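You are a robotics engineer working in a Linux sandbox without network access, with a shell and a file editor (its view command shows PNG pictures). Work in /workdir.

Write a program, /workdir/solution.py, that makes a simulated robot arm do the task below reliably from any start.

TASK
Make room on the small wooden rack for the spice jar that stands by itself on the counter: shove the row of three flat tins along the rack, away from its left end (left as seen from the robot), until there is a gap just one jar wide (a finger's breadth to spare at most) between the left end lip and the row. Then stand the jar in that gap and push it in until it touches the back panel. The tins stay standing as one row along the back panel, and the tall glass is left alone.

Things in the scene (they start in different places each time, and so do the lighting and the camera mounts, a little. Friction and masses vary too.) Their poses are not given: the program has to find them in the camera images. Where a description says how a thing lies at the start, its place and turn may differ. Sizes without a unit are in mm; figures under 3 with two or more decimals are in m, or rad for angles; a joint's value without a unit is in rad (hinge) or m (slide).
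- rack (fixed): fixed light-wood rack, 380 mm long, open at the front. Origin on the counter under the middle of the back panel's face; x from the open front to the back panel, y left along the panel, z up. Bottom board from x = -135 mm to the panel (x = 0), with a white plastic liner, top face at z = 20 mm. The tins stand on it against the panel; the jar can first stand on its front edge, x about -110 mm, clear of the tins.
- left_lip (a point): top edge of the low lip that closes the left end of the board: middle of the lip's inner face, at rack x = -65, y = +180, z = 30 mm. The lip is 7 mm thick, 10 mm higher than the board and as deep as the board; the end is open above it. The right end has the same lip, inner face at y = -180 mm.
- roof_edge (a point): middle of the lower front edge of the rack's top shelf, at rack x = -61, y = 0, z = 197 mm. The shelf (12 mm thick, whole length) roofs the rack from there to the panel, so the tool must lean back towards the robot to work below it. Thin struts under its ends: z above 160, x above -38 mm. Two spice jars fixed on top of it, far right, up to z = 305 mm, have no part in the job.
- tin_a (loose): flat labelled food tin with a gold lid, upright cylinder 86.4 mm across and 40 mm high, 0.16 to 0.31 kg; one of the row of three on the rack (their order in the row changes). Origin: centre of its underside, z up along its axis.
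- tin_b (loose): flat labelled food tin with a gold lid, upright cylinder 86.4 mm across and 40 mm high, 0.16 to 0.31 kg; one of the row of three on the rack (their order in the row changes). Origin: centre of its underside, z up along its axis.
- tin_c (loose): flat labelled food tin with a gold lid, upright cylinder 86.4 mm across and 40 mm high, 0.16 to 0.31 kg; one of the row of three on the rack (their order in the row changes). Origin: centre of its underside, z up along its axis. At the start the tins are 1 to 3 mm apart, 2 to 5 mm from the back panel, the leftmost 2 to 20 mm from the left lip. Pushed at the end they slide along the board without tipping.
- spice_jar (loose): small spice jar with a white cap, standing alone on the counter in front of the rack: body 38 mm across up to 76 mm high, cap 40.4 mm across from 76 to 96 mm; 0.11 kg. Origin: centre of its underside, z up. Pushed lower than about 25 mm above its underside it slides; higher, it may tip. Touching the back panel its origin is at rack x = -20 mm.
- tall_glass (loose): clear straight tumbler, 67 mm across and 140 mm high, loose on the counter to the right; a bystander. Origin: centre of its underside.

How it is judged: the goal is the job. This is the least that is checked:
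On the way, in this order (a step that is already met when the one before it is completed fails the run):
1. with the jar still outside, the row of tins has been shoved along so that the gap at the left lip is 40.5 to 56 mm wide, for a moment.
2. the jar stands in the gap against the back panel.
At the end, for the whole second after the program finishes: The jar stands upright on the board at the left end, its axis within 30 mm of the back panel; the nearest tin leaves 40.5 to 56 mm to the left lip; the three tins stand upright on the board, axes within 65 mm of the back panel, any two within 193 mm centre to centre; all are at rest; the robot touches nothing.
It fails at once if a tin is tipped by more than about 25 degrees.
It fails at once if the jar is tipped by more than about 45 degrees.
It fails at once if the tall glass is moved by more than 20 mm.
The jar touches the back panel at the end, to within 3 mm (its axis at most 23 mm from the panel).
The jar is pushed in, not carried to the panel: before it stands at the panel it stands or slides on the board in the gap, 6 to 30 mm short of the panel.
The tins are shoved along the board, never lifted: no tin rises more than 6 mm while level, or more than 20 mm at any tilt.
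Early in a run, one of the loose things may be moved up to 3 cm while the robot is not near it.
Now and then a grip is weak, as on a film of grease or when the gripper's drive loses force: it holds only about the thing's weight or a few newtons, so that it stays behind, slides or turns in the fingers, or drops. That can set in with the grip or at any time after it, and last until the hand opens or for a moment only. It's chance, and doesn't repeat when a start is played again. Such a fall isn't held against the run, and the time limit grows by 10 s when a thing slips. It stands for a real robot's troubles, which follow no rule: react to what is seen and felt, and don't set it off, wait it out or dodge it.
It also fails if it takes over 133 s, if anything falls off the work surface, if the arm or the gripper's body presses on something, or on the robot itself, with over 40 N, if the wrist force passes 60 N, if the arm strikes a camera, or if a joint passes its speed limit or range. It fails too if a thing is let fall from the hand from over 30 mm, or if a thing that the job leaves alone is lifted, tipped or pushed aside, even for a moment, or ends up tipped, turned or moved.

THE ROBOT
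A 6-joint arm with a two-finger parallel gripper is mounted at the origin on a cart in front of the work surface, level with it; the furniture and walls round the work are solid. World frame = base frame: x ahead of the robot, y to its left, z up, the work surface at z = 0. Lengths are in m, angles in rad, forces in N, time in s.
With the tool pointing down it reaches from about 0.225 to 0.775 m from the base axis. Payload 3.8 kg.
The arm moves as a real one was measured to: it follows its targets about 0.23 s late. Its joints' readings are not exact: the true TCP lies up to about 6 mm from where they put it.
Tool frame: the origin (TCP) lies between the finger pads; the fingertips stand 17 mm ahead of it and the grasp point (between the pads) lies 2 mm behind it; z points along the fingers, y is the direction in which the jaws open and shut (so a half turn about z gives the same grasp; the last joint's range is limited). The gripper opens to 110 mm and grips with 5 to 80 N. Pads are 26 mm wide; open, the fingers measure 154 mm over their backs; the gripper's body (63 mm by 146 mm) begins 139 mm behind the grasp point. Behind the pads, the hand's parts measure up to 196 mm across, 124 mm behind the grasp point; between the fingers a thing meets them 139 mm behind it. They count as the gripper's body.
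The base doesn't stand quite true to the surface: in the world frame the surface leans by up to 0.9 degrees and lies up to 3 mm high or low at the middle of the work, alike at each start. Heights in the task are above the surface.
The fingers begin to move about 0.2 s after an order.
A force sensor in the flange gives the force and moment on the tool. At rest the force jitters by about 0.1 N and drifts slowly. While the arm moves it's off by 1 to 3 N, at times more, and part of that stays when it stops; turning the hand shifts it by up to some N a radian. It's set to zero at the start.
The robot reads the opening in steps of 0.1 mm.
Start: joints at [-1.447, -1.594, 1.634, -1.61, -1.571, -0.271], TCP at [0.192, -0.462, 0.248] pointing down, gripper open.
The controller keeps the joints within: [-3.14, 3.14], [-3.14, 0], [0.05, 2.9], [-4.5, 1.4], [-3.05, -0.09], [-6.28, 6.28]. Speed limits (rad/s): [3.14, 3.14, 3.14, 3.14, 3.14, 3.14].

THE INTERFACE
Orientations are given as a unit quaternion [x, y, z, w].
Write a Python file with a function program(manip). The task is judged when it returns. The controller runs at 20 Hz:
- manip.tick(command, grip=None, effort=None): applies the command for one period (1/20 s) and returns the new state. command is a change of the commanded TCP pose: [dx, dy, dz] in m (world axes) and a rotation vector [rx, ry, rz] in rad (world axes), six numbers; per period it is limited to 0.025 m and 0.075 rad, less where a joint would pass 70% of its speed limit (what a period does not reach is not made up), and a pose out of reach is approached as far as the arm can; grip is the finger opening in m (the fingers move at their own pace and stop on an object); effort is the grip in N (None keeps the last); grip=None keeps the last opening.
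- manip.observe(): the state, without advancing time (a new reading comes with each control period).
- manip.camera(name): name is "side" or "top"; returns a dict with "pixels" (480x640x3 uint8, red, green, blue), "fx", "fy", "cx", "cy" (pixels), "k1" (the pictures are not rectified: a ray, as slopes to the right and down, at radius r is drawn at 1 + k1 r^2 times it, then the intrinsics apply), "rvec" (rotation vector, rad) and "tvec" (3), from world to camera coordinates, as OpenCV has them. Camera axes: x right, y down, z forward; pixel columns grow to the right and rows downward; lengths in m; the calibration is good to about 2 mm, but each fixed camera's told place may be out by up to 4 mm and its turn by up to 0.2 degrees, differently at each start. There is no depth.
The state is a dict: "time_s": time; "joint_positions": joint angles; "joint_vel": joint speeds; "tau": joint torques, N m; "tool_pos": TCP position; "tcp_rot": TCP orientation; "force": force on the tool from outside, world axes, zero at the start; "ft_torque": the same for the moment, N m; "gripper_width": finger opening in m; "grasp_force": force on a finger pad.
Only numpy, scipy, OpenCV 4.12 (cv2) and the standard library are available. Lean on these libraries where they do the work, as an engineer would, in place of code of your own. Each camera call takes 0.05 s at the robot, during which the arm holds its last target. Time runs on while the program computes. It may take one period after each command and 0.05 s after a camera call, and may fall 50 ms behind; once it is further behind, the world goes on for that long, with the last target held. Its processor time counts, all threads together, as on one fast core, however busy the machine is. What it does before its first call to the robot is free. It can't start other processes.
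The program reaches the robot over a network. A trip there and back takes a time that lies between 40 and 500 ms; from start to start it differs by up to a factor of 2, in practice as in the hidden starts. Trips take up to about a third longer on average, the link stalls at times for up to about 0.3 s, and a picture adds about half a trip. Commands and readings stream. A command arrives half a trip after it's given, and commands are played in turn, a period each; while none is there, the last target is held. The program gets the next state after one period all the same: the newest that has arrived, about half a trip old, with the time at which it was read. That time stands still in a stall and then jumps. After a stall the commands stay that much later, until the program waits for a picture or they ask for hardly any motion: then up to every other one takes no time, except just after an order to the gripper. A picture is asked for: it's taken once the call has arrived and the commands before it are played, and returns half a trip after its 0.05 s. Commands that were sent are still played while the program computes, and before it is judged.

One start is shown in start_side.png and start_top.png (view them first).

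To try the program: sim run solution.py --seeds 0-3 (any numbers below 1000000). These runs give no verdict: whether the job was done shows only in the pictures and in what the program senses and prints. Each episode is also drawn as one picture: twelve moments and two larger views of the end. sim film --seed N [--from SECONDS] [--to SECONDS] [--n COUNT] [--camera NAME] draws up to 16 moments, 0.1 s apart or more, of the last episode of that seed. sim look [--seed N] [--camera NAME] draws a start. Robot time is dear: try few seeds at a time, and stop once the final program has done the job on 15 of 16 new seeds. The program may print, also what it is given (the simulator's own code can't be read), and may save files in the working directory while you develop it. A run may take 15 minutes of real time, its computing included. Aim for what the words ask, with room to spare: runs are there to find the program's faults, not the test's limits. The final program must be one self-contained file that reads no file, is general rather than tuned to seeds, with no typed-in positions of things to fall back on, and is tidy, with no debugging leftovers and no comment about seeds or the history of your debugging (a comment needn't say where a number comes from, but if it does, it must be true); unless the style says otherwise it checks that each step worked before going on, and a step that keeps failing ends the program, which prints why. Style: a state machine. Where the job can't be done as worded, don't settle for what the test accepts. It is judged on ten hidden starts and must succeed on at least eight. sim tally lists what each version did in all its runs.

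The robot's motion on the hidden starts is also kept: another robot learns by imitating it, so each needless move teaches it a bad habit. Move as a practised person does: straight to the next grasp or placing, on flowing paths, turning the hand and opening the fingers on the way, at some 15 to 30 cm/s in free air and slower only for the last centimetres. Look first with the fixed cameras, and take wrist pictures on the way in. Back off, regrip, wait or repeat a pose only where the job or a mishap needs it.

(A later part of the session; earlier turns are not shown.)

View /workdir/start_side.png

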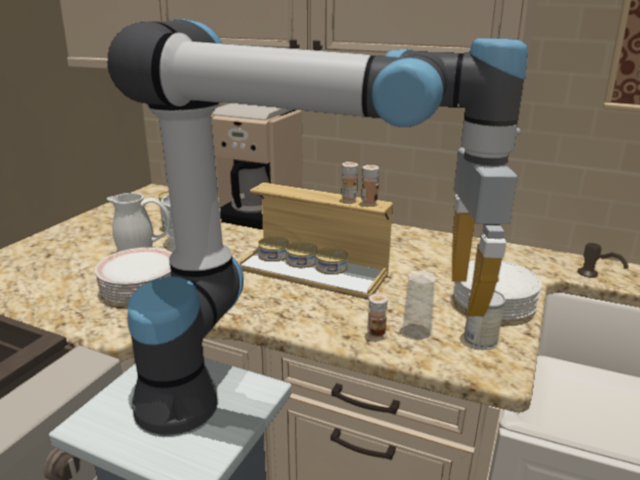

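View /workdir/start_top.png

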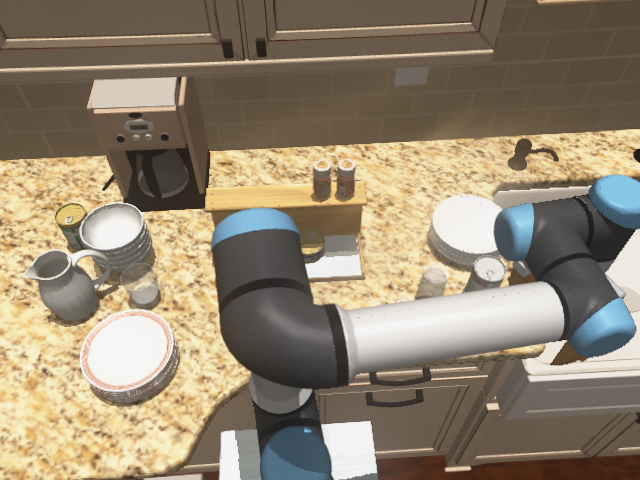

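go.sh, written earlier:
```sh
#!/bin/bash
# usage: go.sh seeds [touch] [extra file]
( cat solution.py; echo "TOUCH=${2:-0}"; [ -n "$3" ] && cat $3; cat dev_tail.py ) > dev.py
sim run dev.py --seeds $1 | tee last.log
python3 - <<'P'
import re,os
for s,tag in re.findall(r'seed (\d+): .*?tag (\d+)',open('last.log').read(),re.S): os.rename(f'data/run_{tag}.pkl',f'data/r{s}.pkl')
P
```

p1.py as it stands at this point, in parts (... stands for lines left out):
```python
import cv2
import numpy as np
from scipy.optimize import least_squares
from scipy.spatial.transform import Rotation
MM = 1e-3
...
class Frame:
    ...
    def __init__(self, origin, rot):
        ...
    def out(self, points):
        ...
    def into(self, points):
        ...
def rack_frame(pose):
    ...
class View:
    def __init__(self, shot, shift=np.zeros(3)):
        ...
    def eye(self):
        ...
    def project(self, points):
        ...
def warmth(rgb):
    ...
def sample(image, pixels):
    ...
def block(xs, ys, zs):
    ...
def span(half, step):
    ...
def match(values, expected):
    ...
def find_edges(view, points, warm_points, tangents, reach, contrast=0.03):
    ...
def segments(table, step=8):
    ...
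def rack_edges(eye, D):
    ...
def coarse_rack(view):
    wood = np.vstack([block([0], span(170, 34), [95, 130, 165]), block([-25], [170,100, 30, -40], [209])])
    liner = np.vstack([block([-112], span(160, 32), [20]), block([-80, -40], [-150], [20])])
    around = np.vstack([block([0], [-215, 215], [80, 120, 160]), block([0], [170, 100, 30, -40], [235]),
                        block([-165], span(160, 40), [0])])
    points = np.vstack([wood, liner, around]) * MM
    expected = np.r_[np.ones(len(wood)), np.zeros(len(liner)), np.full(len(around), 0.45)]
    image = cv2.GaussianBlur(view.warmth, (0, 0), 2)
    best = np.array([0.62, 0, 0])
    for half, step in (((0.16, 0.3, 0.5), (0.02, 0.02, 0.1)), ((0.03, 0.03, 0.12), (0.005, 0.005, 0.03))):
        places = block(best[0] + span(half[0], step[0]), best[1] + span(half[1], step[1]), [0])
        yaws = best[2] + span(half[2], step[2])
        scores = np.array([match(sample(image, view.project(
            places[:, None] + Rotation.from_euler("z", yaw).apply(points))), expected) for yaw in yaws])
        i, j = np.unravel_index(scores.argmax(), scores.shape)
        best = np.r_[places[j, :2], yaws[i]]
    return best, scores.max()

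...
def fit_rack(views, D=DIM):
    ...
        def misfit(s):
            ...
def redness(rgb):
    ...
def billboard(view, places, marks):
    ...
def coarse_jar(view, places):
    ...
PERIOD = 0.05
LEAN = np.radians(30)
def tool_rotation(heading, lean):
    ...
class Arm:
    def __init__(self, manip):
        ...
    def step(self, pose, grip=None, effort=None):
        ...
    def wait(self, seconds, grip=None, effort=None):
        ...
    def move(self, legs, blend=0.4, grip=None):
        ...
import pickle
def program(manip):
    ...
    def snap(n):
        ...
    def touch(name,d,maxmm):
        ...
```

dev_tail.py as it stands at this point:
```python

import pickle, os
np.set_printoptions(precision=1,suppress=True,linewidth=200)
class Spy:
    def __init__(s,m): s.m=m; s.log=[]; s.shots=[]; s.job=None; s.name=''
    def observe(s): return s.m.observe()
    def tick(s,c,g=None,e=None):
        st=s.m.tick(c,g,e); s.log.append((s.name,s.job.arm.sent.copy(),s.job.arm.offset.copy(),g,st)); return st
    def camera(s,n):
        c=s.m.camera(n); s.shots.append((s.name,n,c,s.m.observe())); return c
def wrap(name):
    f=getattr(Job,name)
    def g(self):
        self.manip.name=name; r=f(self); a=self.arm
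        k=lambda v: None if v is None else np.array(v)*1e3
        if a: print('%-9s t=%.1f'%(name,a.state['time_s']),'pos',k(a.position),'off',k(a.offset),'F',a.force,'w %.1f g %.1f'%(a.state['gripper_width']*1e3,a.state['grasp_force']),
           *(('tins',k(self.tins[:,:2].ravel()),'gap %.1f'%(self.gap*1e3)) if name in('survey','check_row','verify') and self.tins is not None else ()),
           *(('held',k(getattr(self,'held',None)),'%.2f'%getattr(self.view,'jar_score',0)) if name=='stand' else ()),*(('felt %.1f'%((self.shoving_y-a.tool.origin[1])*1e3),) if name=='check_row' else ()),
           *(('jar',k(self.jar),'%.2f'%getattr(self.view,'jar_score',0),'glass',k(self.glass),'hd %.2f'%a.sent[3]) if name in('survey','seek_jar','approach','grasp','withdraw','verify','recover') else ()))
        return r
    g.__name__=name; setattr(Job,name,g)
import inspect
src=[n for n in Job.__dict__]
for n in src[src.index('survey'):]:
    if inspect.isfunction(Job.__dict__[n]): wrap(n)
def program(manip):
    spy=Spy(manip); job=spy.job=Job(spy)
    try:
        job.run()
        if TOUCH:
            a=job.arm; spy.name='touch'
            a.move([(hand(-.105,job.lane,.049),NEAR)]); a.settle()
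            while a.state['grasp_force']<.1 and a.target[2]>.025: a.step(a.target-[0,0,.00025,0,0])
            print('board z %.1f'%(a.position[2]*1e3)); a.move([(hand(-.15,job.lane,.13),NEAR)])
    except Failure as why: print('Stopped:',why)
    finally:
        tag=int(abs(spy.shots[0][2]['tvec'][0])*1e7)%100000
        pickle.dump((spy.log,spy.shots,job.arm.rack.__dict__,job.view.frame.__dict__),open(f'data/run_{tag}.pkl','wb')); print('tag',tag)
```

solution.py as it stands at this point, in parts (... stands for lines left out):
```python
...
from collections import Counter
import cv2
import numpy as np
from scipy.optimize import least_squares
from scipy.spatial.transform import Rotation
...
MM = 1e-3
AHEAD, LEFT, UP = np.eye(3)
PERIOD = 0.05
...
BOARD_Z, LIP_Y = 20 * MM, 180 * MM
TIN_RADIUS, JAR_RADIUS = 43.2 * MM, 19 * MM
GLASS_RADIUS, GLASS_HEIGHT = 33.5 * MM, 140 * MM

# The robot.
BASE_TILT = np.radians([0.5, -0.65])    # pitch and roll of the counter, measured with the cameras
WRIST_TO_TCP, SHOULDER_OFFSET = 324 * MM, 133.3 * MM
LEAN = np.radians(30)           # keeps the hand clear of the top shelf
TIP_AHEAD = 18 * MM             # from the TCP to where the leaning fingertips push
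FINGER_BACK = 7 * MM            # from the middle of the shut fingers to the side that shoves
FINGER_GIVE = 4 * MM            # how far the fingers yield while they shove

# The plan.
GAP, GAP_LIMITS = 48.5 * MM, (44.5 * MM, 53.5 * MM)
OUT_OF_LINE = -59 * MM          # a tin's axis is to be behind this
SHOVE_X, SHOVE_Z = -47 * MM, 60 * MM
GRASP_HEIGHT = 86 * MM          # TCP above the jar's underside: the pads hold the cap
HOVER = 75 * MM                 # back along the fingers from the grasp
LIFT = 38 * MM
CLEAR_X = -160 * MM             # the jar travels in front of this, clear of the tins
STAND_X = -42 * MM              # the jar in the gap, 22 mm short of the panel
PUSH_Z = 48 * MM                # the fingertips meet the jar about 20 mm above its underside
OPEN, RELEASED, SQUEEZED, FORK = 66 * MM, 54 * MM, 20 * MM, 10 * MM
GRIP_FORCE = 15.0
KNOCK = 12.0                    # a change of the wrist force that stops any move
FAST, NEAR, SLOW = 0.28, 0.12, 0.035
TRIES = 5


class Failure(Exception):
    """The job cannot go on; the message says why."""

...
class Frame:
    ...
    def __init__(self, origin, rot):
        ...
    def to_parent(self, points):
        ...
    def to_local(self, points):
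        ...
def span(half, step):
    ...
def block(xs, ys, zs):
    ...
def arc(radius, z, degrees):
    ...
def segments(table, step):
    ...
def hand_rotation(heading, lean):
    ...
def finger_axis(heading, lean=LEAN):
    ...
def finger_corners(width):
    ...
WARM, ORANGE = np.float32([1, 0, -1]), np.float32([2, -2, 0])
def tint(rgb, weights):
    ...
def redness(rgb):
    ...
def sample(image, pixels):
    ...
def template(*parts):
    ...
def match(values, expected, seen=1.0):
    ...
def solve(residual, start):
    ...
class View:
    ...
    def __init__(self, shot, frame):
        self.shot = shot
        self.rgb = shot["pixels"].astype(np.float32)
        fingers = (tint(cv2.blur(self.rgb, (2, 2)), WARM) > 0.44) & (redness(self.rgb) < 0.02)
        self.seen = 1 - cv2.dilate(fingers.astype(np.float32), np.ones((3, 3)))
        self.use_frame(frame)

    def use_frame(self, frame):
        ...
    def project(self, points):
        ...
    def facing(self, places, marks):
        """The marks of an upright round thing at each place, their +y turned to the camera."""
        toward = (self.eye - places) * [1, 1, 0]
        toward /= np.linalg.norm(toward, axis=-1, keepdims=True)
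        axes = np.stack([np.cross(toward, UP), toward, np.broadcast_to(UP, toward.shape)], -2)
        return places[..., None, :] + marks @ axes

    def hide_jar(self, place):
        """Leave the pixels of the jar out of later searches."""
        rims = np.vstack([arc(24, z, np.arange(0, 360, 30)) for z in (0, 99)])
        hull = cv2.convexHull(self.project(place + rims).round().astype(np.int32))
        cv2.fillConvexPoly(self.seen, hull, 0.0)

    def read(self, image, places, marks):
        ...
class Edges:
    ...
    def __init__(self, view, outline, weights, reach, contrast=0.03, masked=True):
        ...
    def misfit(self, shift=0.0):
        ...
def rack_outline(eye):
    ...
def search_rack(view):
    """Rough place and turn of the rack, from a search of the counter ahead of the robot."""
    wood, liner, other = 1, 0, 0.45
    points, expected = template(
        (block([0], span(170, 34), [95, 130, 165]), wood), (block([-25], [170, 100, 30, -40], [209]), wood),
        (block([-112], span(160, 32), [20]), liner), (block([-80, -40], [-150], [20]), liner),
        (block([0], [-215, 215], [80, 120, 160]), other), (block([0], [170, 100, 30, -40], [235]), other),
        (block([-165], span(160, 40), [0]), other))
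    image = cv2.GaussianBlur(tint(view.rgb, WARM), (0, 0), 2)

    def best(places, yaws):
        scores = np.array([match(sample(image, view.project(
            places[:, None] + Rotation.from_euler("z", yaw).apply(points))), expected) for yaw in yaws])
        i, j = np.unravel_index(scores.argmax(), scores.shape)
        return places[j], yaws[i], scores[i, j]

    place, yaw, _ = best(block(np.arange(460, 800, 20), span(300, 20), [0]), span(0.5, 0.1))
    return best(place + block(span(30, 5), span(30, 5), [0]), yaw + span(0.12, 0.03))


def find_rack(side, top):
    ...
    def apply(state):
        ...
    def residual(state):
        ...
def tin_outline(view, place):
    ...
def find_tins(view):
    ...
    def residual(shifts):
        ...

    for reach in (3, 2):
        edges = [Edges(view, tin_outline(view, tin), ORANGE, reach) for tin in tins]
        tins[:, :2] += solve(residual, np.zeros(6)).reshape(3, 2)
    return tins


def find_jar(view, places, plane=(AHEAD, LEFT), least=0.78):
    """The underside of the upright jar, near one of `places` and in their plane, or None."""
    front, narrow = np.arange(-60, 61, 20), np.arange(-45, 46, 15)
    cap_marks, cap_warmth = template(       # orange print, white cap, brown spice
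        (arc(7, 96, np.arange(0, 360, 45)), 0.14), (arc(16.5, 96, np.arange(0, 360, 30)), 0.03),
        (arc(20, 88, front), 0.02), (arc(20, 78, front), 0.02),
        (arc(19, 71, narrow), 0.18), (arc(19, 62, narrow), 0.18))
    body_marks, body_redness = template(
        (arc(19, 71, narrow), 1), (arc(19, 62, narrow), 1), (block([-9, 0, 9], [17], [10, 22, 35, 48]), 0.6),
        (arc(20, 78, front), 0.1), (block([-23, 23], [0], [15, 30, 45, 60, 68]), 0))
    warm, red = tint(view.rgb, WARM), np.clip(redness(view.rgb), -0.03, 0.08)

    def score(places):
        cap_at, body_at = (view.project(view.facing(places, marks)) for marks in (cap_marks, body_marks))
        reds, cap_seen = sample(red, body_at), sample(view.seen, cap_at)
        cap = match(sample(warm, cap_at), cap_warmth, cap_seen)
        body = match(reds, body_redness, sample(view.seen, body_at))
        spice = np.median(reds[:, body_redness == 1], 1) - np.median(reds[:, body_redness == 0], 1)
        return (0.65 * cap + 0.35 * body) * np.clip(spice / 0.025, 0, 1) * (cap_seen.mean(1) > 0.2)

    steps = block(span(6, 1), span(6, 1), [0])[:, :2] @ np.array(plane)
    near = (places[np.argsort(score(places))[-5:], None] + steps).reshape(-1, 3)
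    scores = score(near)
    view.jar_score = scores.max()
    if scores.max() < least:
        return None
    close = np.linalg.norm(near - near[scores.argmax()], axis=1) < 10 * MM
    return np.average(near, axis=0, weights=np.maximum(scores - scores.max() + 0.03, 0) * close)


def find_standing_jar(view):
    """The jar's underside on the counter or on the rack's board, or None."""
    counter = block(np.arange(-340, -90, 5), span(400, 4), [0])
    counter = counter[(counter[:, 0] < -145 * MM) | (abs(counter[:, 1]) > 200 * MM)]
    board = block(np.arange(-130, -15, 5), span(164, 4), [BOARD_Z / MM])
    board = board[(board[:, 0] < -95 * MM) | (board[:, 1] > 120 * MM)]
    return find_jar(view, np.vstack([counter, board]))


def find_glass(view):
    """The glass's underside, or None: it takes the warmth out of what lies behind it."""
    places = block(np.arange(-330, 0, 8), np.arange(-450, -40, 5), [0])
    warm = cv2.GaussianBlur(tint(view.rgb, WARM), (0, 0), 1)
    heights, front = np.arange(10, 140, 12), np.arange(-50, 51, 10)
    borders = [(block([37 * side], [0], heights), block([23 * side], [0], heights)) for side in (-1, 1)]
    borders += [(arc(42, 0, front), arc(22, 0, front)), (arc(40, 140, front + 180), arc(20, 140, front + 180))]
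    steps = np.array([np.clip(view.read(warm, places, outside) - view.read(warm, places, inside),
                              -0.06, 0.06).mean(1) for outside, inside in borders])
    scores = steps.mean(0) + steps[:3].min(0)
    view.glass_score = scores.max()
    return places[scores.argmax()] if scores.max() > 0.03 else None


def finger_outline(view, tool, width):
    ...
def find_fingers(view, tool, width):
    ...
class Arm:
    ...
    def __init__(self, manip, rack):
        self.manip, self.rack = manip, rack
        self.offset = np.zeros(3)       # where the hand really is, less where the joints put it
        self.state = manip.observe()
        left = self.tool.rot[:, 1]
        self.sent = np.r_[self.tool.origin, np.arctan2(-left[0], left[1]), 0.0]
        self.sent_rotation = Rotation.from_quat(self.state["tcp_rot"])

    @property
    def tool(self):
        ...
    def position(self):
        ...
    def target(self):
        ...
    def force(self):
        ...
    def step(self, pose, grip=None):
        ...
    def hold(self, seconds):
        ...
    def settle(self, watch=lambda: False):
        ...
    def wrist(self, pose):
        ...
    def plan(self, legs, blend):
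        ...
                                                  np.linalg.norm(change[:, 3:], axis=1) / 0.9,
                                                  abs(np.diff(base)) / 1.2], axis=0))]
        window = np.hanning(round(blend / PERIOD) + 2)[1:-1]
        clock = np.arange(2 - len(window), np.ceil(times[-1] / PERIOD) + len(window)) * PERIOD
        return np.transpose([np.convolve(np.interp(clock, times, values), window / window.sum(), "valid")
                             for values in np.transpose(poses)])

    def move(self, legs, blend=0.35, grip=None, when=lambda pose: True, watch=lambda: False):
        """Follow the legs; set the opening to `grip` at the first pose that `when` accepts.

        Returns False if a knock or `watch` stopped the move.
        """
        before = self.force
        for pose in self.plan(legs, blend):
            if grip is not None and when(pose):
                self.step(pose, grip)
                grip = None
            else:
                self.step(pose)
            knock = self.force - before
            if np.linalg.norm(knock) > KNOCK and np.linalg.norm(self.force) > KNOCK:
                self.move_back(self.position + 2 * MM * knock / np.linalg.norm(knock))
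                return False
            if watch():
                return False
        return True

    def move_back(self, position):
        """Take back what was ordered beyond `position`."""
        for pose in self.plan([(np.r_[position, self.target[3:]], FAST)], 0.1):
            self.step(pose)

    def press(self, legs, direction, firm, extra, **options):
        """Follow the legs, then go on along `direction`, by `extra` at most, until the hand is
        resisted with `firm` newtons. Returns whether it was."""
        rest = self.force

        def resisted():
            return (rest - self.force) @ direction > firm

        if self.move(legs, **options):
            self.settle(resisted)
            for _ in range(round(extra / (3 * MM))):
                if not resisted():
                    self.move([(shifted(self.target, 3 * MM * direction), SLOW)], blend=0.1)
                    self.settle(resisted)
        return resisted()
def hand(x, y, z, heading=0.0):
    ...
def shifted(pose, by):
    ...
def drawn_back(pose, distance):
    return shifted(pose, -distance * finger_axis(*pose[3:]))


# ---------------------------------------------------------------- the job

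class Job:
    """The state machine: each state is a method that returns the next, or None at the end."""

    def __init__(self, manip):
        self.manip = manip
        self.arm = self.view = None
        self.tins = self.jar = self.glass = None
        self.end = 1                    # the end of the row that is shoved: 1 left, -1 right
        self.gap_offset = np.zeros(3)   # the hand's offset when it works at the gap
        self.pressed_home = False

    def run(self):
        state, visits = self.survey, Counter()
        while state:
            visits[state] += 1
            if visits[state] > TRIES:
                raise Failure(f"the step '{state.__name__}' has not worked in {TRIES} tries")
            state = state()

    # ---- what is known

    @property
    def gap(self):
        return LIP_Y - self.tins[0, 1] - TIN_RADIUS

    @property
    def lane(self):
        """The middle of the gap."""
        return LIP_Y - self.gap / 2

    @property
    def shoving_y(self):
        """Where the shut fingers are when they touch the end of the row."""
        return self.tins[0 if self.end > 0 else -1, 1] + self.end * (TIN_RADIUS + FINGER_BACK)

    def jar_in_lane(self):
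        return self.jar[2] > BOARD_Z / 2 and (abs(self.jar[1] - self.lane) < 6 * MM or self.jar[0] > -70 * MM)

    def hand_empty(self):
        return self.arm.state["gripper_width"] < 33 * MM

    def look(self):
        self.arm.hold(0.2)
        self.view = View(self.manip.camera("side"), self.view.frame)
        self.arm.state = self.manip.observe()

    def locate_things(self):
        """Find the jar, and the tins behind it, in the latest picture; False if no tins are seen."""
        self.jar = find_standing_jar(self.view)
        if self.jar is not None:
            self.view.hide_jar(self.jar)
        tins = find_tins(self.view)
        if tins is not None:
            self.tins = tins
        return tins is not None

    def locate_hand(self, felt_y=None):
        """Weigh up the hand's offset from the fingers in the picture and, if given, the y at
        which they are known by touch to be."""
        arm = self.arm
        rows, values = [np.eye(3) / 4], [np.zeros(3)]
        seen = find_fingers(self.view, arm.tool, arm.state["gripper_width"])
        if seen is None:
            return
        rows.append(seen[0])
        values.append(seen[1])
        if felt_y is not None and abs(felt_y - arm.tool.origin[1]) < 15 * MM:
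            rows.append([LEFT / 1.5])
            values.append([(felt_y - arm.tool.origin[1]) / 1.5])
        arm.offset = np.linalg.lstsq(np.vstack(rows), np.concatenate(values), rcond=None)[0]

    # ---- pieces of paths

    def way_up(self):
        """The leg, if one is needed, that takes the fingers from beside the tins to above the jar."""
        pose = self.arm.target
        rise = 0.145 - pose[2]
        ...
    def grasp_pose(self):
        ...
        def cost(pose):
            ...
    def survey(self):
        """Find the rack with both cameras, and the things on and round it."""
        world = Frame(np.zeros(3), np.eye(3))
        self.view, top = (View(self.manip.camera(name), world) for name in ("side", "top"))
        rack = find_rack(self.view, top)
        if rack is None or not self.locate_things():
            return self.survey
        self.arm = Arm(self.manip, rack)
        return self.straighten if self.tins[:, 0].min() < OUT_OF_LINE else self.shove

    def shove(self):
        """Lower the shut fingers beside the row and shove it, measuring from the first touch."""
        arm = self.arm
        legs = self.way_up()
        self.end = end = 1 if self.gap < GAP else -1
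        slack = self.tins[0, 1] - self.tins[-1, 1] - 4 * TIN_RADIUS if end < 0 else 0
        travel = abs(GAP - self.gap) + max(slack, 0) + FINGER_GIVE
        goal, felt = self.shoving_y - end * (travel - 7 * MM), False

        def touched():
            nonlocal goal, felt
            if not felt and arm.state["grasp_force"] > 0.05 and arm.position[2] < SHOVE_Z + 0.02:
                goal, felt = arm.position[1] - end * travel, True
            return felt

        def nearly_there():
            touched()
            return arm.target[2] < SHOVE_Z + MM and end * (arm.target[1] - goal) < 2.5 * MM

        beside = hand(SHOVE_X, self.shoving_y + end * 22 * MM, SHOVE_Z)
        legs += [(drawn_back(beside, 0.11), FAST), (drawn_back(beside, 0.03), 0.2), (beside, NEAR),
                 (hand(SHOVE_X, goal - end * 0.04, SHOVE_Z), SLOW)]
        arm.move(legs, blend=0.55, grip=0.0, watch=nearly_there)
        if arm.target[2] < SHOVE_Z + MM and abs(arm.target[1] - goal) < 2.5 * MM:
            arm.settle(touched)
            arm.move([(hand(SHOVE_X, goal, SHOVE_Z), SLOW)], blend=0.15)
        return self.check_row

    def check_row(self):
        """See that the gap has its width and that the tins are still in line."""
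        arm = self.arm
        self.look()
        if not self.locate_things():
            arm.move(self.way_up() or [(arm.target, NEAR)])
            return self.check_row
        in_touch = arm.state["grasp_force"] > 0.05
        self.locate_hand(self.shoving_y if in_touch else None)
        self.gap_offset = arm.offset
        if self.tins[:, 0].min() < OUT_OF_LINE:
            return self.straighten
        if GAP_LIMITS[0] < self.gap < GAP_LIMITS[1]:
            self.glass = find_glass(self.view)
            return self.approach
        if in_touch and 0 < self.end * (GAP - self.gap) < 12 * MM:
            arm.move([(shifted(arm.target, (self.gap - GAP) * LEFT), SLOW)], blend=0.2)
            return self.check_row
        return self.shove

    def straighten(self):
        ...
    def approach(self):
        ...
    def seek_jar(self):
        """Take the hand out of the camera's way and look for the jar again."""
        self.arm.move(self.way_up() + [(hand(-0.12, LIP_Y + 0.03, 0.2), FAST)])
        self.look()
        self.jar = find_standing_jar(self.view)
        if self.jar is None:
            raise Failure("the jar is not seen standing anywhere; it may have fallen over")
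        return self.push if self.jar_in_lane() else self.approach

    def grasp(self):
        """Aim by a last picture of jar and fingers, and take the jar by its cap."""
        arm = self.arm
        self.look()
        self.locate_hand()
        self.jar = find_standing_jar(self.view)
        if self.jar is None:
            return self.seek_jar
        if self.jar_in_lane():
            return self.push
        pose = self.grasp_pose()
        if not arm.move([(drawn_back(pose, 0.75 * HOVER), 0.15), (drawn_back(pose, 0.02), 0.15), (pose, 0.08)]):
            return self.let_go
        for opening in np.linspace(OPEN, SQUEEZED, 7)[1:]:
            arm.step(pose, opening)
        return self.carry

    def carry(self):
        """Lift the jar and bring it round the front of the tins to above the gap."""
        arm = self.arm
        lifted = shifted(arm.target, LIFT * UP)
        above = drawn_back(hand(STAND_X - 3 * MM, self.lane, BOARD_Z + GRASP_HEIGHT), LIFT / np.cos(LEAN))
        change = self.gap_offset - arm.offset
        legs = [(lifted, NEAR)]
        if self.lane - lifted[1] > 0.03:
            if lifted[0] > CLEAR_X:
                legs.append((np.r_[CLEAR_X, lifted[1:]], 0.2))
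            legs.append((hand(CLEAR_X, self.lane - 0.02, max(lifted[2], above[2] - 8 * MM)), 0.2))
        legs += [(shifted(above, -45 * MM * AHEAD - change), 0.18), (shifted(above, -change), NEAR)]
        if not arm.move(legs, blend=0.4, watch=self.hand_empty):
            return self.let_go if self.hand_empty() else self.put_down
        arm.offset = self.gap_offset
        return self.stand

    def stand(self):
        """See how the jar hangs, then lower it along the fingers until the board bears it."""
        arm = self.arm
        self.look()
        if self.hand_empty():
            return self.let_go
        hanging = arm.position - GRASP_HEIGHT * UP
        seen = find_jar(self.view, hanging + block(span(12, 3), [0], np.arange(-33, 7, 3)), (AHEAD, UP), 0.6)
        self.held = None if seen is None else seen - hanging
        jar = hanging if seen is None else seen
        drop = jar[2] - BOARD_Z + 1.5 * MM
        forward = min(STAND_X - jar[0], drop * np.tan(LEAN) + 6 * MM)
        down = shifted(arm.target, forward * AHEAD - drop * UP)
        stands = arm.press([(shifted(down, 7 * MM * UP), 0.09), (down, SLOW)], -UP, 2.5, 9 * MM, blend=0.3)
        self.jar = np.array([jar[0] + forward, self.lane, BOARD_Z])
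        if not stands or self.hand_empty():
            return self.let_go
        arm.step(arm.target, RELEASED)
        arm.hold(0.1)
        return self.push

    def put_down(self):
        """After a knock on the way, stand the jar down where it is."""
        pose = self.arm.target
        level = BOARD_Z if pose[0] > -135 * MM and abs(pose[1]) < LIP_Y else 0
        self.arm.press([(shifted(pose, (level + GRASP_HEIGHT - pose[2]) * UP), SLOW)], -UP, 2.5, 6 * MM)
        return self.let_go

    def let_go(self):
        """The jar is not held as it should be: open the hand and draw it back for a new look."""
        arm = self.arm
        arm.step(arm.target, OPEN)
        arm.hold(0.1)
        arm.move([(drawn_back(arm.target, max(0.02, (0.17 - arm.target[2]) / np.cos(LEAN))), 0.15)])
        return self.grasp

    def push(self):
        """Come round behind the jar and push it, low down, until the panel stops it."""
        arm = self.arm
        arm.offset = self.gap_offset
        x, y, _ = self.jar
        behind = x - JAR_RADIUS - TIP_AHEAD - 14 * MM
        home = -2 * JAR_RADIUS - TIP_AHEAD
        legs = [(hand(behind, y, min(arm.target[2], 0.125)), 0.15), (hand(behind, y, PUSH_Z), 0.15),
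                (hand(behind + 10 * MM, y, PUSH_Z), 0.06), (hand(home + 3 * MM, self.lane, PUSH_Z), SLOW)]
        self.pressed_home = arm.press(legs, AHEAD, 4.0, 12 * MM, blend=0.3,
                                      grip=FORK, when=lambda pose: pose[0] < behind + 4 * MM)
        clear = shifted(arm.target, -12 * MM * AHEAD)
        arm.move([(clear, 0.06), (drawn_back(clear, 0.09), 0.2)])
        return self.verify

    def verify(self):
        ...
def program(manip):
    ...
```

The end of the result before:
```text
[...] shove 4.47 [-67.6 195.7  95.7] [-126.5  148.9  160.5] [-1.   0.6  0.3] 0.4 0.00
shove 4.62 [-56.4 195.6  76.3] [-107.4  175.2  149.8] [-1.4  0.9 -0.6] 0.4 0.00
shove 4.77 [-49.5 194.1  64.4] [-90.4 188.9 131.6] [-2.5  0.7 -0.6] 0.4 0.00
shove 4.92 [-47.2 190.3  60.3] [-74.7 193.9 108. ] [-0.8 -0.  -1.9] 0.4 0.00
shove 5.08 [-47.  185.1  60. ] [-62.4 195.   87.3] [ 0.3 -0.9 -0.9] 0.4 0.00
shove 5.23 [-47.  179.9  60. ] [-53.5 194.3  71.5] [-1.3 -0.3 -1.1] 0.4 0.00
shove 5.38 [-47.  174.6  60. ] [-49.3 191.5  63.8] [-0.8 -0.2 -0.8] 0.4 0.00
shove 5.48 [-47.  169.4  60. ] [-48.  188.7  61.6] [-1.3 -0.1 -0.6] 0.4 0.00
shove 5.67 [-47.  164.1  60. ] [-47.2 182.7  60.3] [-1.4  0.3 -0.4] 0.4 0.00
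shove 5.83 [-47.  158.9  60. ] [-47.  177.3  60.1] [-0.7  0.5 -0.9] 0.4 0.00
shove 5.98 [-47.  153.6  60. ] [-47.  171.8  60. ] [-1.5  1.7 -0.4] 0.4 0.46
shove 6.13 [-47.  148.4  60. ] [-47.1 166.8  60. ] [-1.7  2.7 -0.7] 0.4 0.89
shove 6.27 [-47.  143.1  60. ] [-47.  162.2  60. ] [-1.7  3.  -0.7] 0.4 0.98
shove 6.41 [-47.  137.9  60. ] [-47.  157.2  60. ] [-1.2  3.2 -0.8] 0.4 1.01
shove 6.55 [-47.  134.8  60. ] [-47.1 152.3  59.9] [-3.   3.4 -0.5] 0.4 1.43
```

```bash
cd /workdir; python3 - <<'E'
s=open('solution.py').read()
def sub(a,b,new):
    global s
    i=s.index(a); j=s.index(b,i) if b else len(s); s=s[:i]+new+s[j:]
def rep(a,b):
    global s
    assert s.count(a)==1,a; s=s.replace(a,b)
rep("FINGER_BACK = 7","FINGER_BACK = 4")
rep("SHOVE_X, SHOVE_Z = -47 * MM, 60 * MM","SHOVE_X, SHOVE_Z = -46 * MM, 59 * MM")
rep("STAND_X = -42 * MM              # the jar in the gap, 22 mm short of the panel","STAND_X = -41 * MM              # the jar in the gap, 21 mm short of the panel")
sub("KNOCK =","FAST,","")
rep('''        fingers = (tint(cv2.blur(self.rgb, (2, 2)), WARM) > 0.44) & (redness(self.rgb) < 0.02)
        self.seen = 1 - cv2.dilate(fingers.astype(np.float32), np.ones((3, 3)))
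''','''        self.warm, self.red = tint(self.rgb, WARM), redness(self.rgb)
        self.seen = np.ones_like(self.warm)
''')
rep('''    def hide_jar(''','''    def hide_fingers(self, wood):
        """Leave the fingers out of later searches: they are much warmer in tint than the wood."""
        fingers = (cv2.medianBlur(self.warm, 3) > 1.45 * wood) & (self.red < 0.02)
        self.seen[cv2.dilate(fingers.astype(np.uint8), np.ones((3, 3))) > 0] = 0

    def hide_jar(''')
s=s.replace("cv2.GaussianBlur(tint(view.rgb, WARM)","cv2.GaussianBlur(view.warm")
rep("def find_jar(view, places, plane=(AHEAD, LEFT), least=0.78):","def find_jar(view, places, least, plane=(AHEAD, LEFT)):")
rep('''"""The underside of the upright jar, near one of `places` and in their plane, or None."""''','''"""The underside of the upright jar, near one of `places` and in their `plane`, or None if
    the best match is under `least`."""''')
rep("    warm, red = tint(view.rgb, WARM), np.clip(redness(view.rgb), -0.03, 0.08)\n","    red = np.clip(view.red, -0.03, 0.08)\n")
rep("match(sample(warm, cap_at)","match(sample(view.warm, cap_at)")
rep("def find_standing_jar(view):","def find_standing_jar(view, expected=None):")
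rep("    return find_jar(view, np.vstack([counter, board]))\n",'''    places = np.vstack([counter, board])
    searches = [(places, 0.78)]
    if expected is not None:
        near = places[np.linalg.norm(places - expected, axis=1) < 45 * MM]
        searches = [(near, 0.8), *searches, (near, 0.62)]
    for candidates, least in searches:
        jar = find_jar(view, candidates, least) if len(candidates) else None
        if jar is not None:
            return jar
    return None
''')
rep('''        self.sent_rotation = Rotation.from_quat(self.state["tcp_rot"])
''','''        self.sent_rotation = Rotation.from_quat(self.state["tcp_rot"])
        self.free_force = self.force    # what the wrist reads when nothing is touched
''')
sub("    def move(self","def hand(",'''    def move(self, legs, blend=0.35, grip=None, when=lambda pose: True, watch=lambda: False):
        """Follow the legs; set the opening to `grip` at the first pose that `when` accepts.

        Returns False if `watch` stopped the move.
        """
        for pose in self.plan(legs, blend):
            if grip is not None and when(pose):
                self.step(pose, grip)
                grip = None
            else:
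                self.step(pose)
            if watch():
                return False
        return True

    def press(self, legs, direction, **options):
        """Follow the legs, then feel on along `direction` until the hand is resisted.

        The readings come too late to stop a move on contact, so the legs are to end where the
        contact is expected. Returns whether there was one.
        """
        def resisted(force=FIRM):
            return (self.free_force - self.force) @ direction > force

        if not self.move(legs, watch=lambda: resisted(3 * FIRM), **options):
            return True
        self.settle(resisted)
        for _ in range(4):
            if not resisted():
                self.move([(shifted(self.target, 2.5 * MM * direction), SLOW)], blend=0.1)
                self.settle(resisted)
        return resisted()


''')
rep("GRIP_FORCE = 15.0\n","GRIP_FORCE = 15.0\nTOUCH, FIRM = 0.05, 2.8         # forces that tell of a contact: on a pad, at the wrist\n")
s=s.replace('arm.state["grasp_force"] > 0.05','arm.state["grasp_force"] > TOUCH')
rep("        self.arm = self.view = None\n","        self.arm = self.view = None\n        self.wood = None                # the back panel's tint in this light\n")
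rep('''        self.arm.state = self.manip.observe()
''','''        self.view.hide_fingers(self.wood)
        self.arm.state = self.manip.observe()
''')
s=s.replace("self.jar = find_standing_jar(self.view)","self.jar = find_standing_jar(self.view, self.jar)")
sub("    def locate_hand","    # ---- pieces",'''    def locate_hand(self, felt_y=None):
        """Weigh up the hand's offset from the last estimate, the fingers in the picture and, if
        given, the y at which they are known by touch to be."""
        arm = self.arm
        seen = find_fingers(self.view, arm.tool, arm.state["gripper_width"])
        evidence = [(np.eye(3), arm.offset, 5 * MM)]    # directions, values, uncertainty
        if seen is not None:
            evidence.append((*seen, 1 * MM))
        if felt_y is not None and abs(felt_y - arm.position[1]) < 15 * MM:
            evidence.append((LEFT[None], np.array([felt_y - arm.tool.origin[1]]), 1.2 * MM))
        arm.offset = np.linalg.lstsq(np.vstack([rows / spread for rows, _, spread in evidence]),
                                     np.concatenate([values / spread for _, values, spread in evidence]),
                                     rcond=None)[0]

''')
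rep('''        self.arm = Arm(self.manip, rack)
''','''        panel = block([0], span(150, 10), [100, 130, 160])
        self.wood = np.median(sample(self.view.warm, self.view.project(panel[None])))
        self.arm = Arm(self.manip, rack)
''')
sub("        goal, felt = self.shoving_y","        return self.check_row",'''        goal = self.shoving_y - end * (travel - 8 * MM)     # stops short if no touch is felt
        raised = felt = False

        def touched():
            nonlocal goal, raised, felt
            high = arm.position[2] > SHOVE_Z + 0.02
            raised |= high
            if raised and not high and not felt and arm.state["grasp_force"] > TOUCH:
                goal, felt = arm.position[1] - end * travel, True
            return felt

        def nearly_there():
            touched()
            return raised and arm.target[2] < SHOVE_Z + MM and end * (arm.target[1] - goal) < 2.5 * MM

        beside = hand(SHOVE_X, self.shoving_y + end * 25 * MM, SHOVE_Z)
        legs += [(drawn_back(beside, 0.11), FAST), (drawn_back(beside, 0.03), 0.2), (beside, NEAR),
                 (hand(SHOVE_X, goal - end * 0.04, SHOVE_Z), SLOW)]
        arm.move(legs, blend=0.55, grip=0.0, watch=nearly_there)
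        arm.settle(touched)
        arm.move([(hand(SHOVE_X, goal, SHOVE_Z), SLOW)], blend=0.15)
''')
rep('''        if not arm.move([(drawn_back(pose, 0.75 * HOVER), 0.15), (drawn_back(pose, 0.02), 0.15), (pose, 0.08)]):
            return self.let_go
''','''        arm.move([(drawn_back(pose, 0.75 * HOVER), 0.15), (drawn_back(pose, 0.02), 0.15), (pose, 0.08)])
''')
rep("        self.look()\n        self.locate_hand()\n","        self.look()\n        arm.free_force = arm.force\n        self.locate_hand()\n")
rep("            return self.let_go if self.hand_empty() else self.put_down\n","            return self.let_go\n")
sub("        hanging = arm.position","        arm.step(arm.target, RELEASED)",'''        arm.free_force = arm.force
        jar = arm.position - GRASP_HEIGHT * UP
        seen = find_jar(self.view, jar + block(span(6, 3), [0], np.arange(-33, 4, 3)), 0.6, (AHEAD, UP))
        self.held = None if seen is None else seen - jar
        if seen is not None and seen[2] < jar[2] - 6 * MM:      # it has slid down in the fingers
            jar = seen
        drop = jar[2] - BOARD_Z + 1.2 * MM
        forward = min(STAND_X - jar[0], drop * np.tan(LEAN) + 6 * MM)
        down = shifted(arm.target, forward * AHEAD - drop * UP)
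        stands = arm.press([(shifted(down, 7 * MM * UP), 0.1), (down, SLOW)], -UP, blend=0.3)
        self.jar = np.array([jar[0] + forward, self.lane, BOARD_Z])
        if not stands or self.hand_empty():
            return self.let_go
''')
sub("    def put_down","    def let_go","")
sub("        behind = x - JAR","        clear = shifted",'''        behind = x - JAR_RADIUS - TIP_AHEAD - 17 * MM
        home = -2 * JAR_RADIUS - TIP_AHEAD
        legs = [(hand(behind, y, min(arm.target[2], 0.125)), 0.15), (hand(behind, y, PUSH_Z), 0.15),
                (hand(behind + 12 * MM, y, PUSH_Z), 0.06), (hand(home + 3 * MM, self.lane, PUSH_Z), SLOW)]
        self.pressed_home = arm.press(legs, AHEAD, blend=0.3, grip=FORK, when=lambda pose: pose[0] < behind + 4 * MM)
        self.jar = np.array([-JAR_RADIUS, self.lane, BOARD_Z])
''')
rep("        self.pressed_home = False\n","        self.pressed_home = False       # whether the last push was felt to end at the panel\n")
open('solution.py','w').write(s)
d=open('dev_tail.py').read().replace("if TOUCH:","if PROBE:").replace("""            a.move([(hand(-.105,job.lane,.049),NEAR)]); a.settle()
            while a.state['grasp_force']<.1 and a.target[2]>.025: a.step(a.target-[0,0,.00025,0,0])
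            print('board z %.1f'%(a.position[2]*1e3)); a.move([(hand(-.15,job.lane,.13),NEAR)])
""","""            a.move([(hand(-.24,-.16,.25),FAST)]); a.hold(.3)
            W=Frame(np.zeros(3),np.eye(3)); s,t=View(spy.shots[0][2],W),View(spy.shots[1][2],W); find_rack(s,t)
            v=View(spy.camera('top'),t.frame); j=find_jar(v,block(np.arange(-50,-10,3),np.arange(140,170,3),[20]),.3); tt=find_tins(v)
            print('TOP jar',None if j is None else j*1e3,'tins',None if tt is None else (tt[:,:2].ravel()*1e3,'gap %.1f'%(180-43.2-tt[0,1]*1e3)))
""")
open('dev_tail.py','w').write(d)
E
sed -i 's/TOUCH=/PROBE=/' go.sh; ./go.sh 7-12 1
```

```text
seed 7: ran (26.7 s, 0.88 s of it while the program computed)
  peaks (forces smoothed over 0.04 s; joint_speed as a share of its limit): {'wrist_N': 23.51, 'joint_speed': 0.31}
  printed:
    survey    t=1.8 pos [-393.3 -420.7  239.8] off [0. 0. 0.] F [-0.1  0.1 -0.4] w 110.5 g 0.0 tins [-47.1 132.7 -45.2  45.9 -45.8 -43. ] gap 4.1 jar [-204.9   34.1    0. ] 0.89 glass None hd -1.09
    shove     t=7.4 pos [-46.1 155.8  58.9] off [0. 0. 0.] F [-4.   4.4  0.2] w 0.4 g 1.5
    check_row t=8.5 pos [-54.8 136.8  63.2] off [-8.8  3.9  4.3] F [-4.   3.5  0.1] w 0.4 g 1.6 tins [-42.7  88.8 -42.5   2.5 -47.7 -83.8] gap 48.0 felt 3.1
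    approach  t=10.2 pos [-148.   104.1  146.3] off [-8.8  3.9  4.3] F [-2.3  3.1 -1.1] w 66.0 g 0.0 jar [-217.3   24.9    0. ] 0.89 glass [-138. -270.    0.] hd 0.00
    grasp     t=12.6 pos [-230.8   24.   111.1] off [-7.2  2.4  5.3] F [-2.9  0.9 -0.5] w 66.0 g 0.0 jar [-217.    24.6    0. ] 0.89 glass [-138. -270.    0.] hd 0.00
    carry     t=14.6 pos [-145.7  138.8  138.1] off [-8.8  3.9  4.3] F [-3.   1.8 -2.1] w 38.0 g 15.0
    stand     t=17.5 pos [-40.5 156.  105.4] off [-8.8  3.9  4.3] F [-3.3  0.7  2.5] w 38.0 g 15.0 held [-0.3 -0.  -2. ] 0.85
    push      t=21.1 pos [-62.1 156.   51. ] off [-8.8  3.9  4.3] F [-2.1  1.1 -1.1] w 10.0 g 0.0
    Done: the jar stands at the panel, in a gap of 49 mm.
    verify    t=22.1 pos [-109.8  156.   125.7] off [-8.8  3.9  4.3] F [-2.1  1.1 -0.5] w 10.0 g 0.0 tins [-40.8  87.3 -42.9   1.  -47.9 -85.3] gap 49.5 jar [-20.9 156.3  20. ] 0.77 glass [-138. -270.    0.] hd 0.00
    TOP jar [-16.5 156.1  20. ] tins (array([-39.6,  86.6, -41. ,   0.2, -46.3, -86. ]), 'gap 50.2')
    tag 31913
seed 8: ran (27.37 s, 0.73 s of it while the program computed)
  peaks (forces smoothed over 0.04 s; joint_speed as a share of its limit): {'wrist_N': 37.18, 'joint_speed': 0.33}
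  printed:
    survey    t=1.9 pos [-443.1 -318.7  238.5] off [0. 0. 0.] F [ 0.4 -0.  -0.1] w 110.5 g 0.0 tins [-46.5 123.5 -47.1  35.7 -45.9 -53. ] gap 13.3 jar [-191.3    4.8    0. ] 0.91 glass None hd -1.27
    shove     t=7.0 pos [-46.  163.1  58.9] off [0. 0. 0.] F [4.2 2.4 1.2] w 0.4 g 0.8
    check_row t=8.1 pos [-53.7 135.   62.5] off [-7.6  0.3  3.6] F [3.3 1.9 1.5] w 0.4 g 1.0 tins [-43.   86.4 -44.4   0.  -47.1 -86.3] gap 50.4 felt -1.1
    approach  t=9.8 pos [-116.8  115.4  140.4] off [-7.6  0.3  3.6] F [5.4 0.5 2.5] w 65.7 g 0.0 jar [-176.1    6.5    0. ] 0.90 glass [-226. -165.    0.] hd 0.00
    grasp     t=12.3 pos [-191.1    5.7  112.5] off [-6.9  1.1  5.4] F [ 3.8 -0.1  2.5] w 66.0 g 0.0 jar [-176.1    6.3    0. ] 0.90 glass [-226. -165.    0.] hd 0.00
    carry     t=14.3 pos [-149.9  128.6  135.5] off [-7.6  0.3  3.6] F [ 4.   0.1 -0.3] w 38.0 g 15.0
    stand     t=17.9 pos [-39.9 154.7 104.7] off [-7.6  0.3  3.6] F [ 1.9  0.2 12.9] w 38.0 g 15.0 held [-2.3 -0.  -1.1] 0.87
    push      t=21.6 pos [-59.6 154.8  48.9] off [-7.6  0.3  3.6] F [ 4.5 -0.   0.1] w 10.0 g 0.1
    Done: the jar stands at the panel, in a gap of 53 mm.
    verify    t=22.6 pos [-109.8  154.8  125.7] off [-7.6  0.3  3.6] F [4.8 0.4 0.1] w 10.0 g 0.0 tins [-42.9  84.2 -43.9  -2.2 -47.1 -88.5] gap 52.6 jar [-22.8 157.4  20. ] 0.80 glass [-226. -165.    0.] hd 0.00
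    TOP jar [-21.7 153.6  20. ] tins (array([-44.5,  83.5, -45.2,  -2.8, -48.9, -89.1]), 'gap 53.3')
    tag 23566
seed 9: ran (28.62 s, 0.9 s of it while the program computed)
  peaks (forces smoothed over 0.04 s; joint_speed as a share of its limit): {'wrist_N': 41.57, 'joint_speed': 0.34}
  printed:
    survey    t=2.1 pos [-439.7 -440.4  237.7] off [0. 0. 0.] F [ 0.1 -0.2  0.1] w 110.5 g 0.0 tins [-47.1 133.3 -47.6  45.1 -47.9 -42.4] gap 3.5 jar [-197.3 -178.9    0. ] 0.94 glass None hd -1.27
    shove     t=7.9 pos [-46.1 156.7  58.9] off [0. 0. 0.] F [-2.7  5.3  0.1] w 0.4 g 1.2
    check_row t=9.0 pos [-55.3 135.2  64.4] off [-9.2  4.8  5.5] F [-2.   5.3  0.6] w 0.4 g 1.2 tins [-43.5  86.9 -45.    0.5 -49.3 -85.7] gap 49.9 felt 3.7
    approach  t=11.2 pos [-158.4  -15.8  148. ] off [-9.2  4.8  5.5] F [-0.8  2.9  1.1] w 66.0 g 0.0 jar [-178.6 -172.9    0. ] 0.93 glass [-170. -285.    0.] hd -0.20
    grasp     t=13.5 pos [-194.3 -170.1  114.1] off [-8.8  6.8  7.4] F [-1.2  2.5  0.2] w 66.0 g 0.0 jar [-178.7 -172.9    0. ] 0.93 glass [-170. -285.    0.] hd -0.20
    carry     t=16.4 pos [-147.6  129.4  136.6] off [-9.2  4.8  5.5] F [-2.5  3.9 -1.2] w 38.0 g 15.0
    stand     t=19.3 pos [-40.3 155.1 105.6] off [-9.2  4.8  5.5] F [-1.8  2.1  4.2] w 38.0 g 15.0 held [-4.   0.  -1.2] 0.80
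    push      t=22.9 pos [-57.8 155.2  46.9] off [-9.2  4.8  5.5] F [-9.   3.2 -2.1] w 10.2 g 4.5
    Done: the jar stands at the panel, in a gap of 51 mm.
    verify    t=24.0 pos [-109.8  155.1  125.7] off [-9.2  4.8  5.5] F [-1.   2.   0.1] w 10.0 g 0.0 tins [-44.1  85.6 -44.7  -0.7 -49.6 -87. ] gap 51.2 jar [-22.1 155.5  20. ] 0.84 glass [-170. -285.    0.] hd 0.00
    TOP jar [-20.9 155.4  20. ] tins (array([-43.7,  84.3, -44.5,  -2. , -49.7, -88.2]), 'gap 52.5')
    tag 96272
seed 10: ran (26.42 s, 0.42 s of it while the program computed)
  peaks (forces smoothed over 0.04 s; joint_speed as a share of its limit): {'wrist_N': 34.25, 'joint_speed': 0.34}
  printed:
    survey    t=1.6 pos [-375.  -485.9  237.4] off [0. 0. 0.] F [-0.1 -0.1  0. ] w 110.5 g 0.0 tins [-46.6 120.2 -46.8  32.9 -46.3 -54.5] gap 16.6 jar [-220.2  100.1    0. ] 0.89 glass None hd -1.04
    shove     t=7.3 pos [-46.  150.6  59.1] off [0. 0. 0.] F [0.8 0.5 1.1] w 0.4 g 1.1
    check_row t=8.4 pos [-56.7 135.   64.3] off [-10.7   4.7   5.2] F [0.4 1.  0.8] w 0.4 g 1.0 tins [-42.8  87.  -43.6   0.6 -47.1 -85.7] gap 49.8 felt 3.9
    approach  t=9.9 pos [-98.8 136.4 126.9] off [-10.7   4.7   5.2] F [ 2.6 -0.6 -0.1] w 54.2 g 0.0 jar [-211.7   81.4    0. ] 0.91 glass [-186. -285.    0.] hd 0.00
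    grasp     t=12.3 pos [-225.5   81.3  111.3] off [-7.9  1.6  5.8] F [ 1.4 -2.2 -1. ] w 66.0 g 0.0 jar [-211.6   81.5    0. ] 0.91 glass [-186. -285.    0.] hd 0.00
    carry     t=14.0 pos [-154.7  136.1  136.7] off [-10.7   4.7   5.2] F [-0.1 -1.8 -2.4] w 38.0 g 15.0
    stand     t=17.1 pos [-40.5 155.1 105.3] off [-10.7   4.7   5.2] F [ 0.5 -2.1  2.9] w 38.0 g 15.0 held [-1.5  0.  -1.1] 0.85
    push      t=20.7 pos [-57.2 155.2  47.2] off [-10.7   4.7   5.2] F [-4.9 -2.5 -1.4] w 10.0 g 3.5
    Done: the jar stands at the panel, in a gap of 51 mm.
    verify    t=21.9 pos [-109.9  155.1  125.8] off [-10.7   4.7   5.2] F [ 1.6 -2.2 -0.5] w 10.0 g 0.0 tins [-42.9  85.8 -43.8  -0.5 -47.  -86.9] gap 51.0 jar [-22.7 155.7  20. ] 0.81 glass [-186. -285.    0.] hd 0.00
    TOP jar [-21.7 154.1  20. ] tins (array([-44.9,  83.7, -45.1,  -2.7, -48.9, -89. ]), 'gap 53.1')
    tag 46781
seed 11: ran (25.11 s, 1.02 s of it while the program computed)
  peaks (forces smoothed over 0.04 s; joint_speed as a share of its limit): {'wrist_N': 17.04, 'joint_speed': 0.33}
  printed:
    survey    t=1.4 pos [-360.6 -512.8  236.7] off [0. 0. 0.] F [-0.3 -0.   0. ] w 110.5 g 0.0 tins [-48.3 134.  -47.5  46.9 -46.  -42. ] gap 2.8 jar [-183.3    2.9    0. ] 0.88 glass None hd -1.00
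    shove     t=7.3 pos [-46.1 153.4  59. ] off [0. 0. 0.] F [-1.4  3.8  1. ] w 0.4 g 1.2
    check_row t=8.1 pos [-57.7 135.7  64.1] off [-11.5   3.6   5.2] F [-1.3  3.2  0.7] w 0.4 g 1.2 tins [-44.2  87.7 -43.7   1.3 -47.4 -85. ] gap 49.1 felt 2.8
    approach  t=9.8 pos [-160.4   89.4  148.1] off [-11.5   3.6   5.2] F [-0.1  0.2  0.8] w 66.0 g 0.0 jar [-196.5   26.9    0. ] 0.89 glass [-146. -345.    0.] hd 0.00
    grasp     t=11.8 pos [-203.1   27.1   97.7] off [-9.1  1.2  6. ] F [0.2 0.7 1.3] w 66.0 g 0.0 jar [-196.7   27.2    0. ] 0.90 glass [-146. -345.    0.] hd 0.00
    carry     t=13.8 pos [-118.7  150.3  142.1] off [-11.5   3.6   5.2] F [-1.1  1.7 -0.2] w 38.0 g 15.0
    stand     t=16.4 pos [-40.4 155.4 105.4] off [-11.5   3.6   5.2] F [-0.9  0.4  3.5] w 38.0 g 15.0 held [ 7.6 -0.  -3.5] 0.84
    push      t=19.9 pos [-73.4 155.4  65.2] off [-11.5   3.6   5.2] F [-0.   0.5 -0.8] w 10.0 g 0.0
    Done: the jar stands at the panel, in a gap of 51 mm.
    verify    t=20.7 pos [-109.8  155.4  125.7] off [-11.5   3.6   5.2] F [-0.5  0.8  0.3] w 10.0 g 0.0 tins [-43.4  86.  -43.6  -0.4 -47.4 -86.7] gap 50.8 jar [-22.5 151.8  20. ] 0.77 glass [-146. -345.    0.] hd 0.00
    TOP jar [-21.7 151.6  20. ] tins None
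    tag 28266
seed 12: ran (26.77 s, 0.47 s of it while the program computed)
  peaks (forces smoothed over 0.04 s; joint_speed as a share of its limit): {'wrist_N': 13.23, 'joint_speed': 0.37}
  printed:
    survey    t=0.9 pos [-318.5 -552.   236.1] off [0. 0. 0.] F [-0.2 -0.1 -0.1] w 110.5 g 0.0 tins [-49.1 121.6 -46.6  34.2 -45.6 -54.2] gap 15.2 jar [-158.4 -284.5    0. ] 0.95 glass None hd -1.06
    shove     t=6.5 pos [-46.1 151.5  59. ] off [0. 0. 0.] F [-1.2  2.1  0. ] w 0.4 g 1.3
    check_row t=7.3 pos [-57.4 136.5  64.2] off [-11.3   2.8   5.2] F [-0.6  2.2  0.5] w 0.4 g 1.2 tins [-43.1  88.4 -43.7   2.1 -47.  -84.2] gap 48.4 felt 1.9
    approach  t=9.9 pos [-189.4 -201.   149.2] off [-11.3   2.8   5.2] F [-0.3 -1.3  0.1] w 66.0 g 0.0 jar [-172.3 -276.9    0. ] 0.95 glass [ -66. -310.    0.] hd 0.00
    grasp     t=11.9 pos [-176.7 -277.2   93.8] off [-9.5  3.9  9.1] F [ 0.4 -0.8 -0.6] w 66.0 g 0.0 jar [-172.2 -276.9    0. ] 0.95 glass [ -66. -310.    0.] hd 0.00
    carry     t=15.3 pos [-115.7  150.3  141.9] off [-11.3   2.8   5.2] F [ 0.5 -0.5 -1.5] w 38.0 g 15.0
    stand     t=18.1 pos [-40.  155.9 103.9] off [-11.3   2.8   5.2] F [-1.3 -1.5  7.9] w 38.0 g 15.0 held [-1.6 -0.  -2.1] 0.87
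    push      t=21.6 pos [-74.6 155.9  67.2] off [-11.3   2.8   5.2] F [ 0.6 -2.  -0.9] w 10.0 g 0.0
    Done: the jar stands at the panel, in a gap of 49 mm.
    verify    t=22.3 pos [-109.7  155.8  125.6] off [-11.3   2.8   5.2] F [ 0.1 -0.6 -0.2] w 10.0 g 0.0 tins [-43.   87.5 -43.4   1.1 -47.4 -85.2] gap 49.3 jar [-22.6 151.6  20. ] 0.80 glass [ -66. -310.    0.] hd 0.00
    TOP jar [-20.5 153.5  20. ] tins (array([ -43.4,   86.1,  -43.6,   -0.3,  -52.4, -147.2]), 'gap 50.7')
    tag 70766
seed 7 drawn, picture: /workdir/pics/film_26_7.png
seed 8 drawn, picture: /workdir/pics/film_26_8.png
seed 9 drawn, picture: /workdir/pics/film_26_9.png
seed 10 drawn, picture: /workdir/pics/film_26_10.png
seed 11 drawn, picture: /workdir/pics/film_26_11.png
seed 12 drawn, picture: /workdir/pics/film_26_12.png
6 run
```

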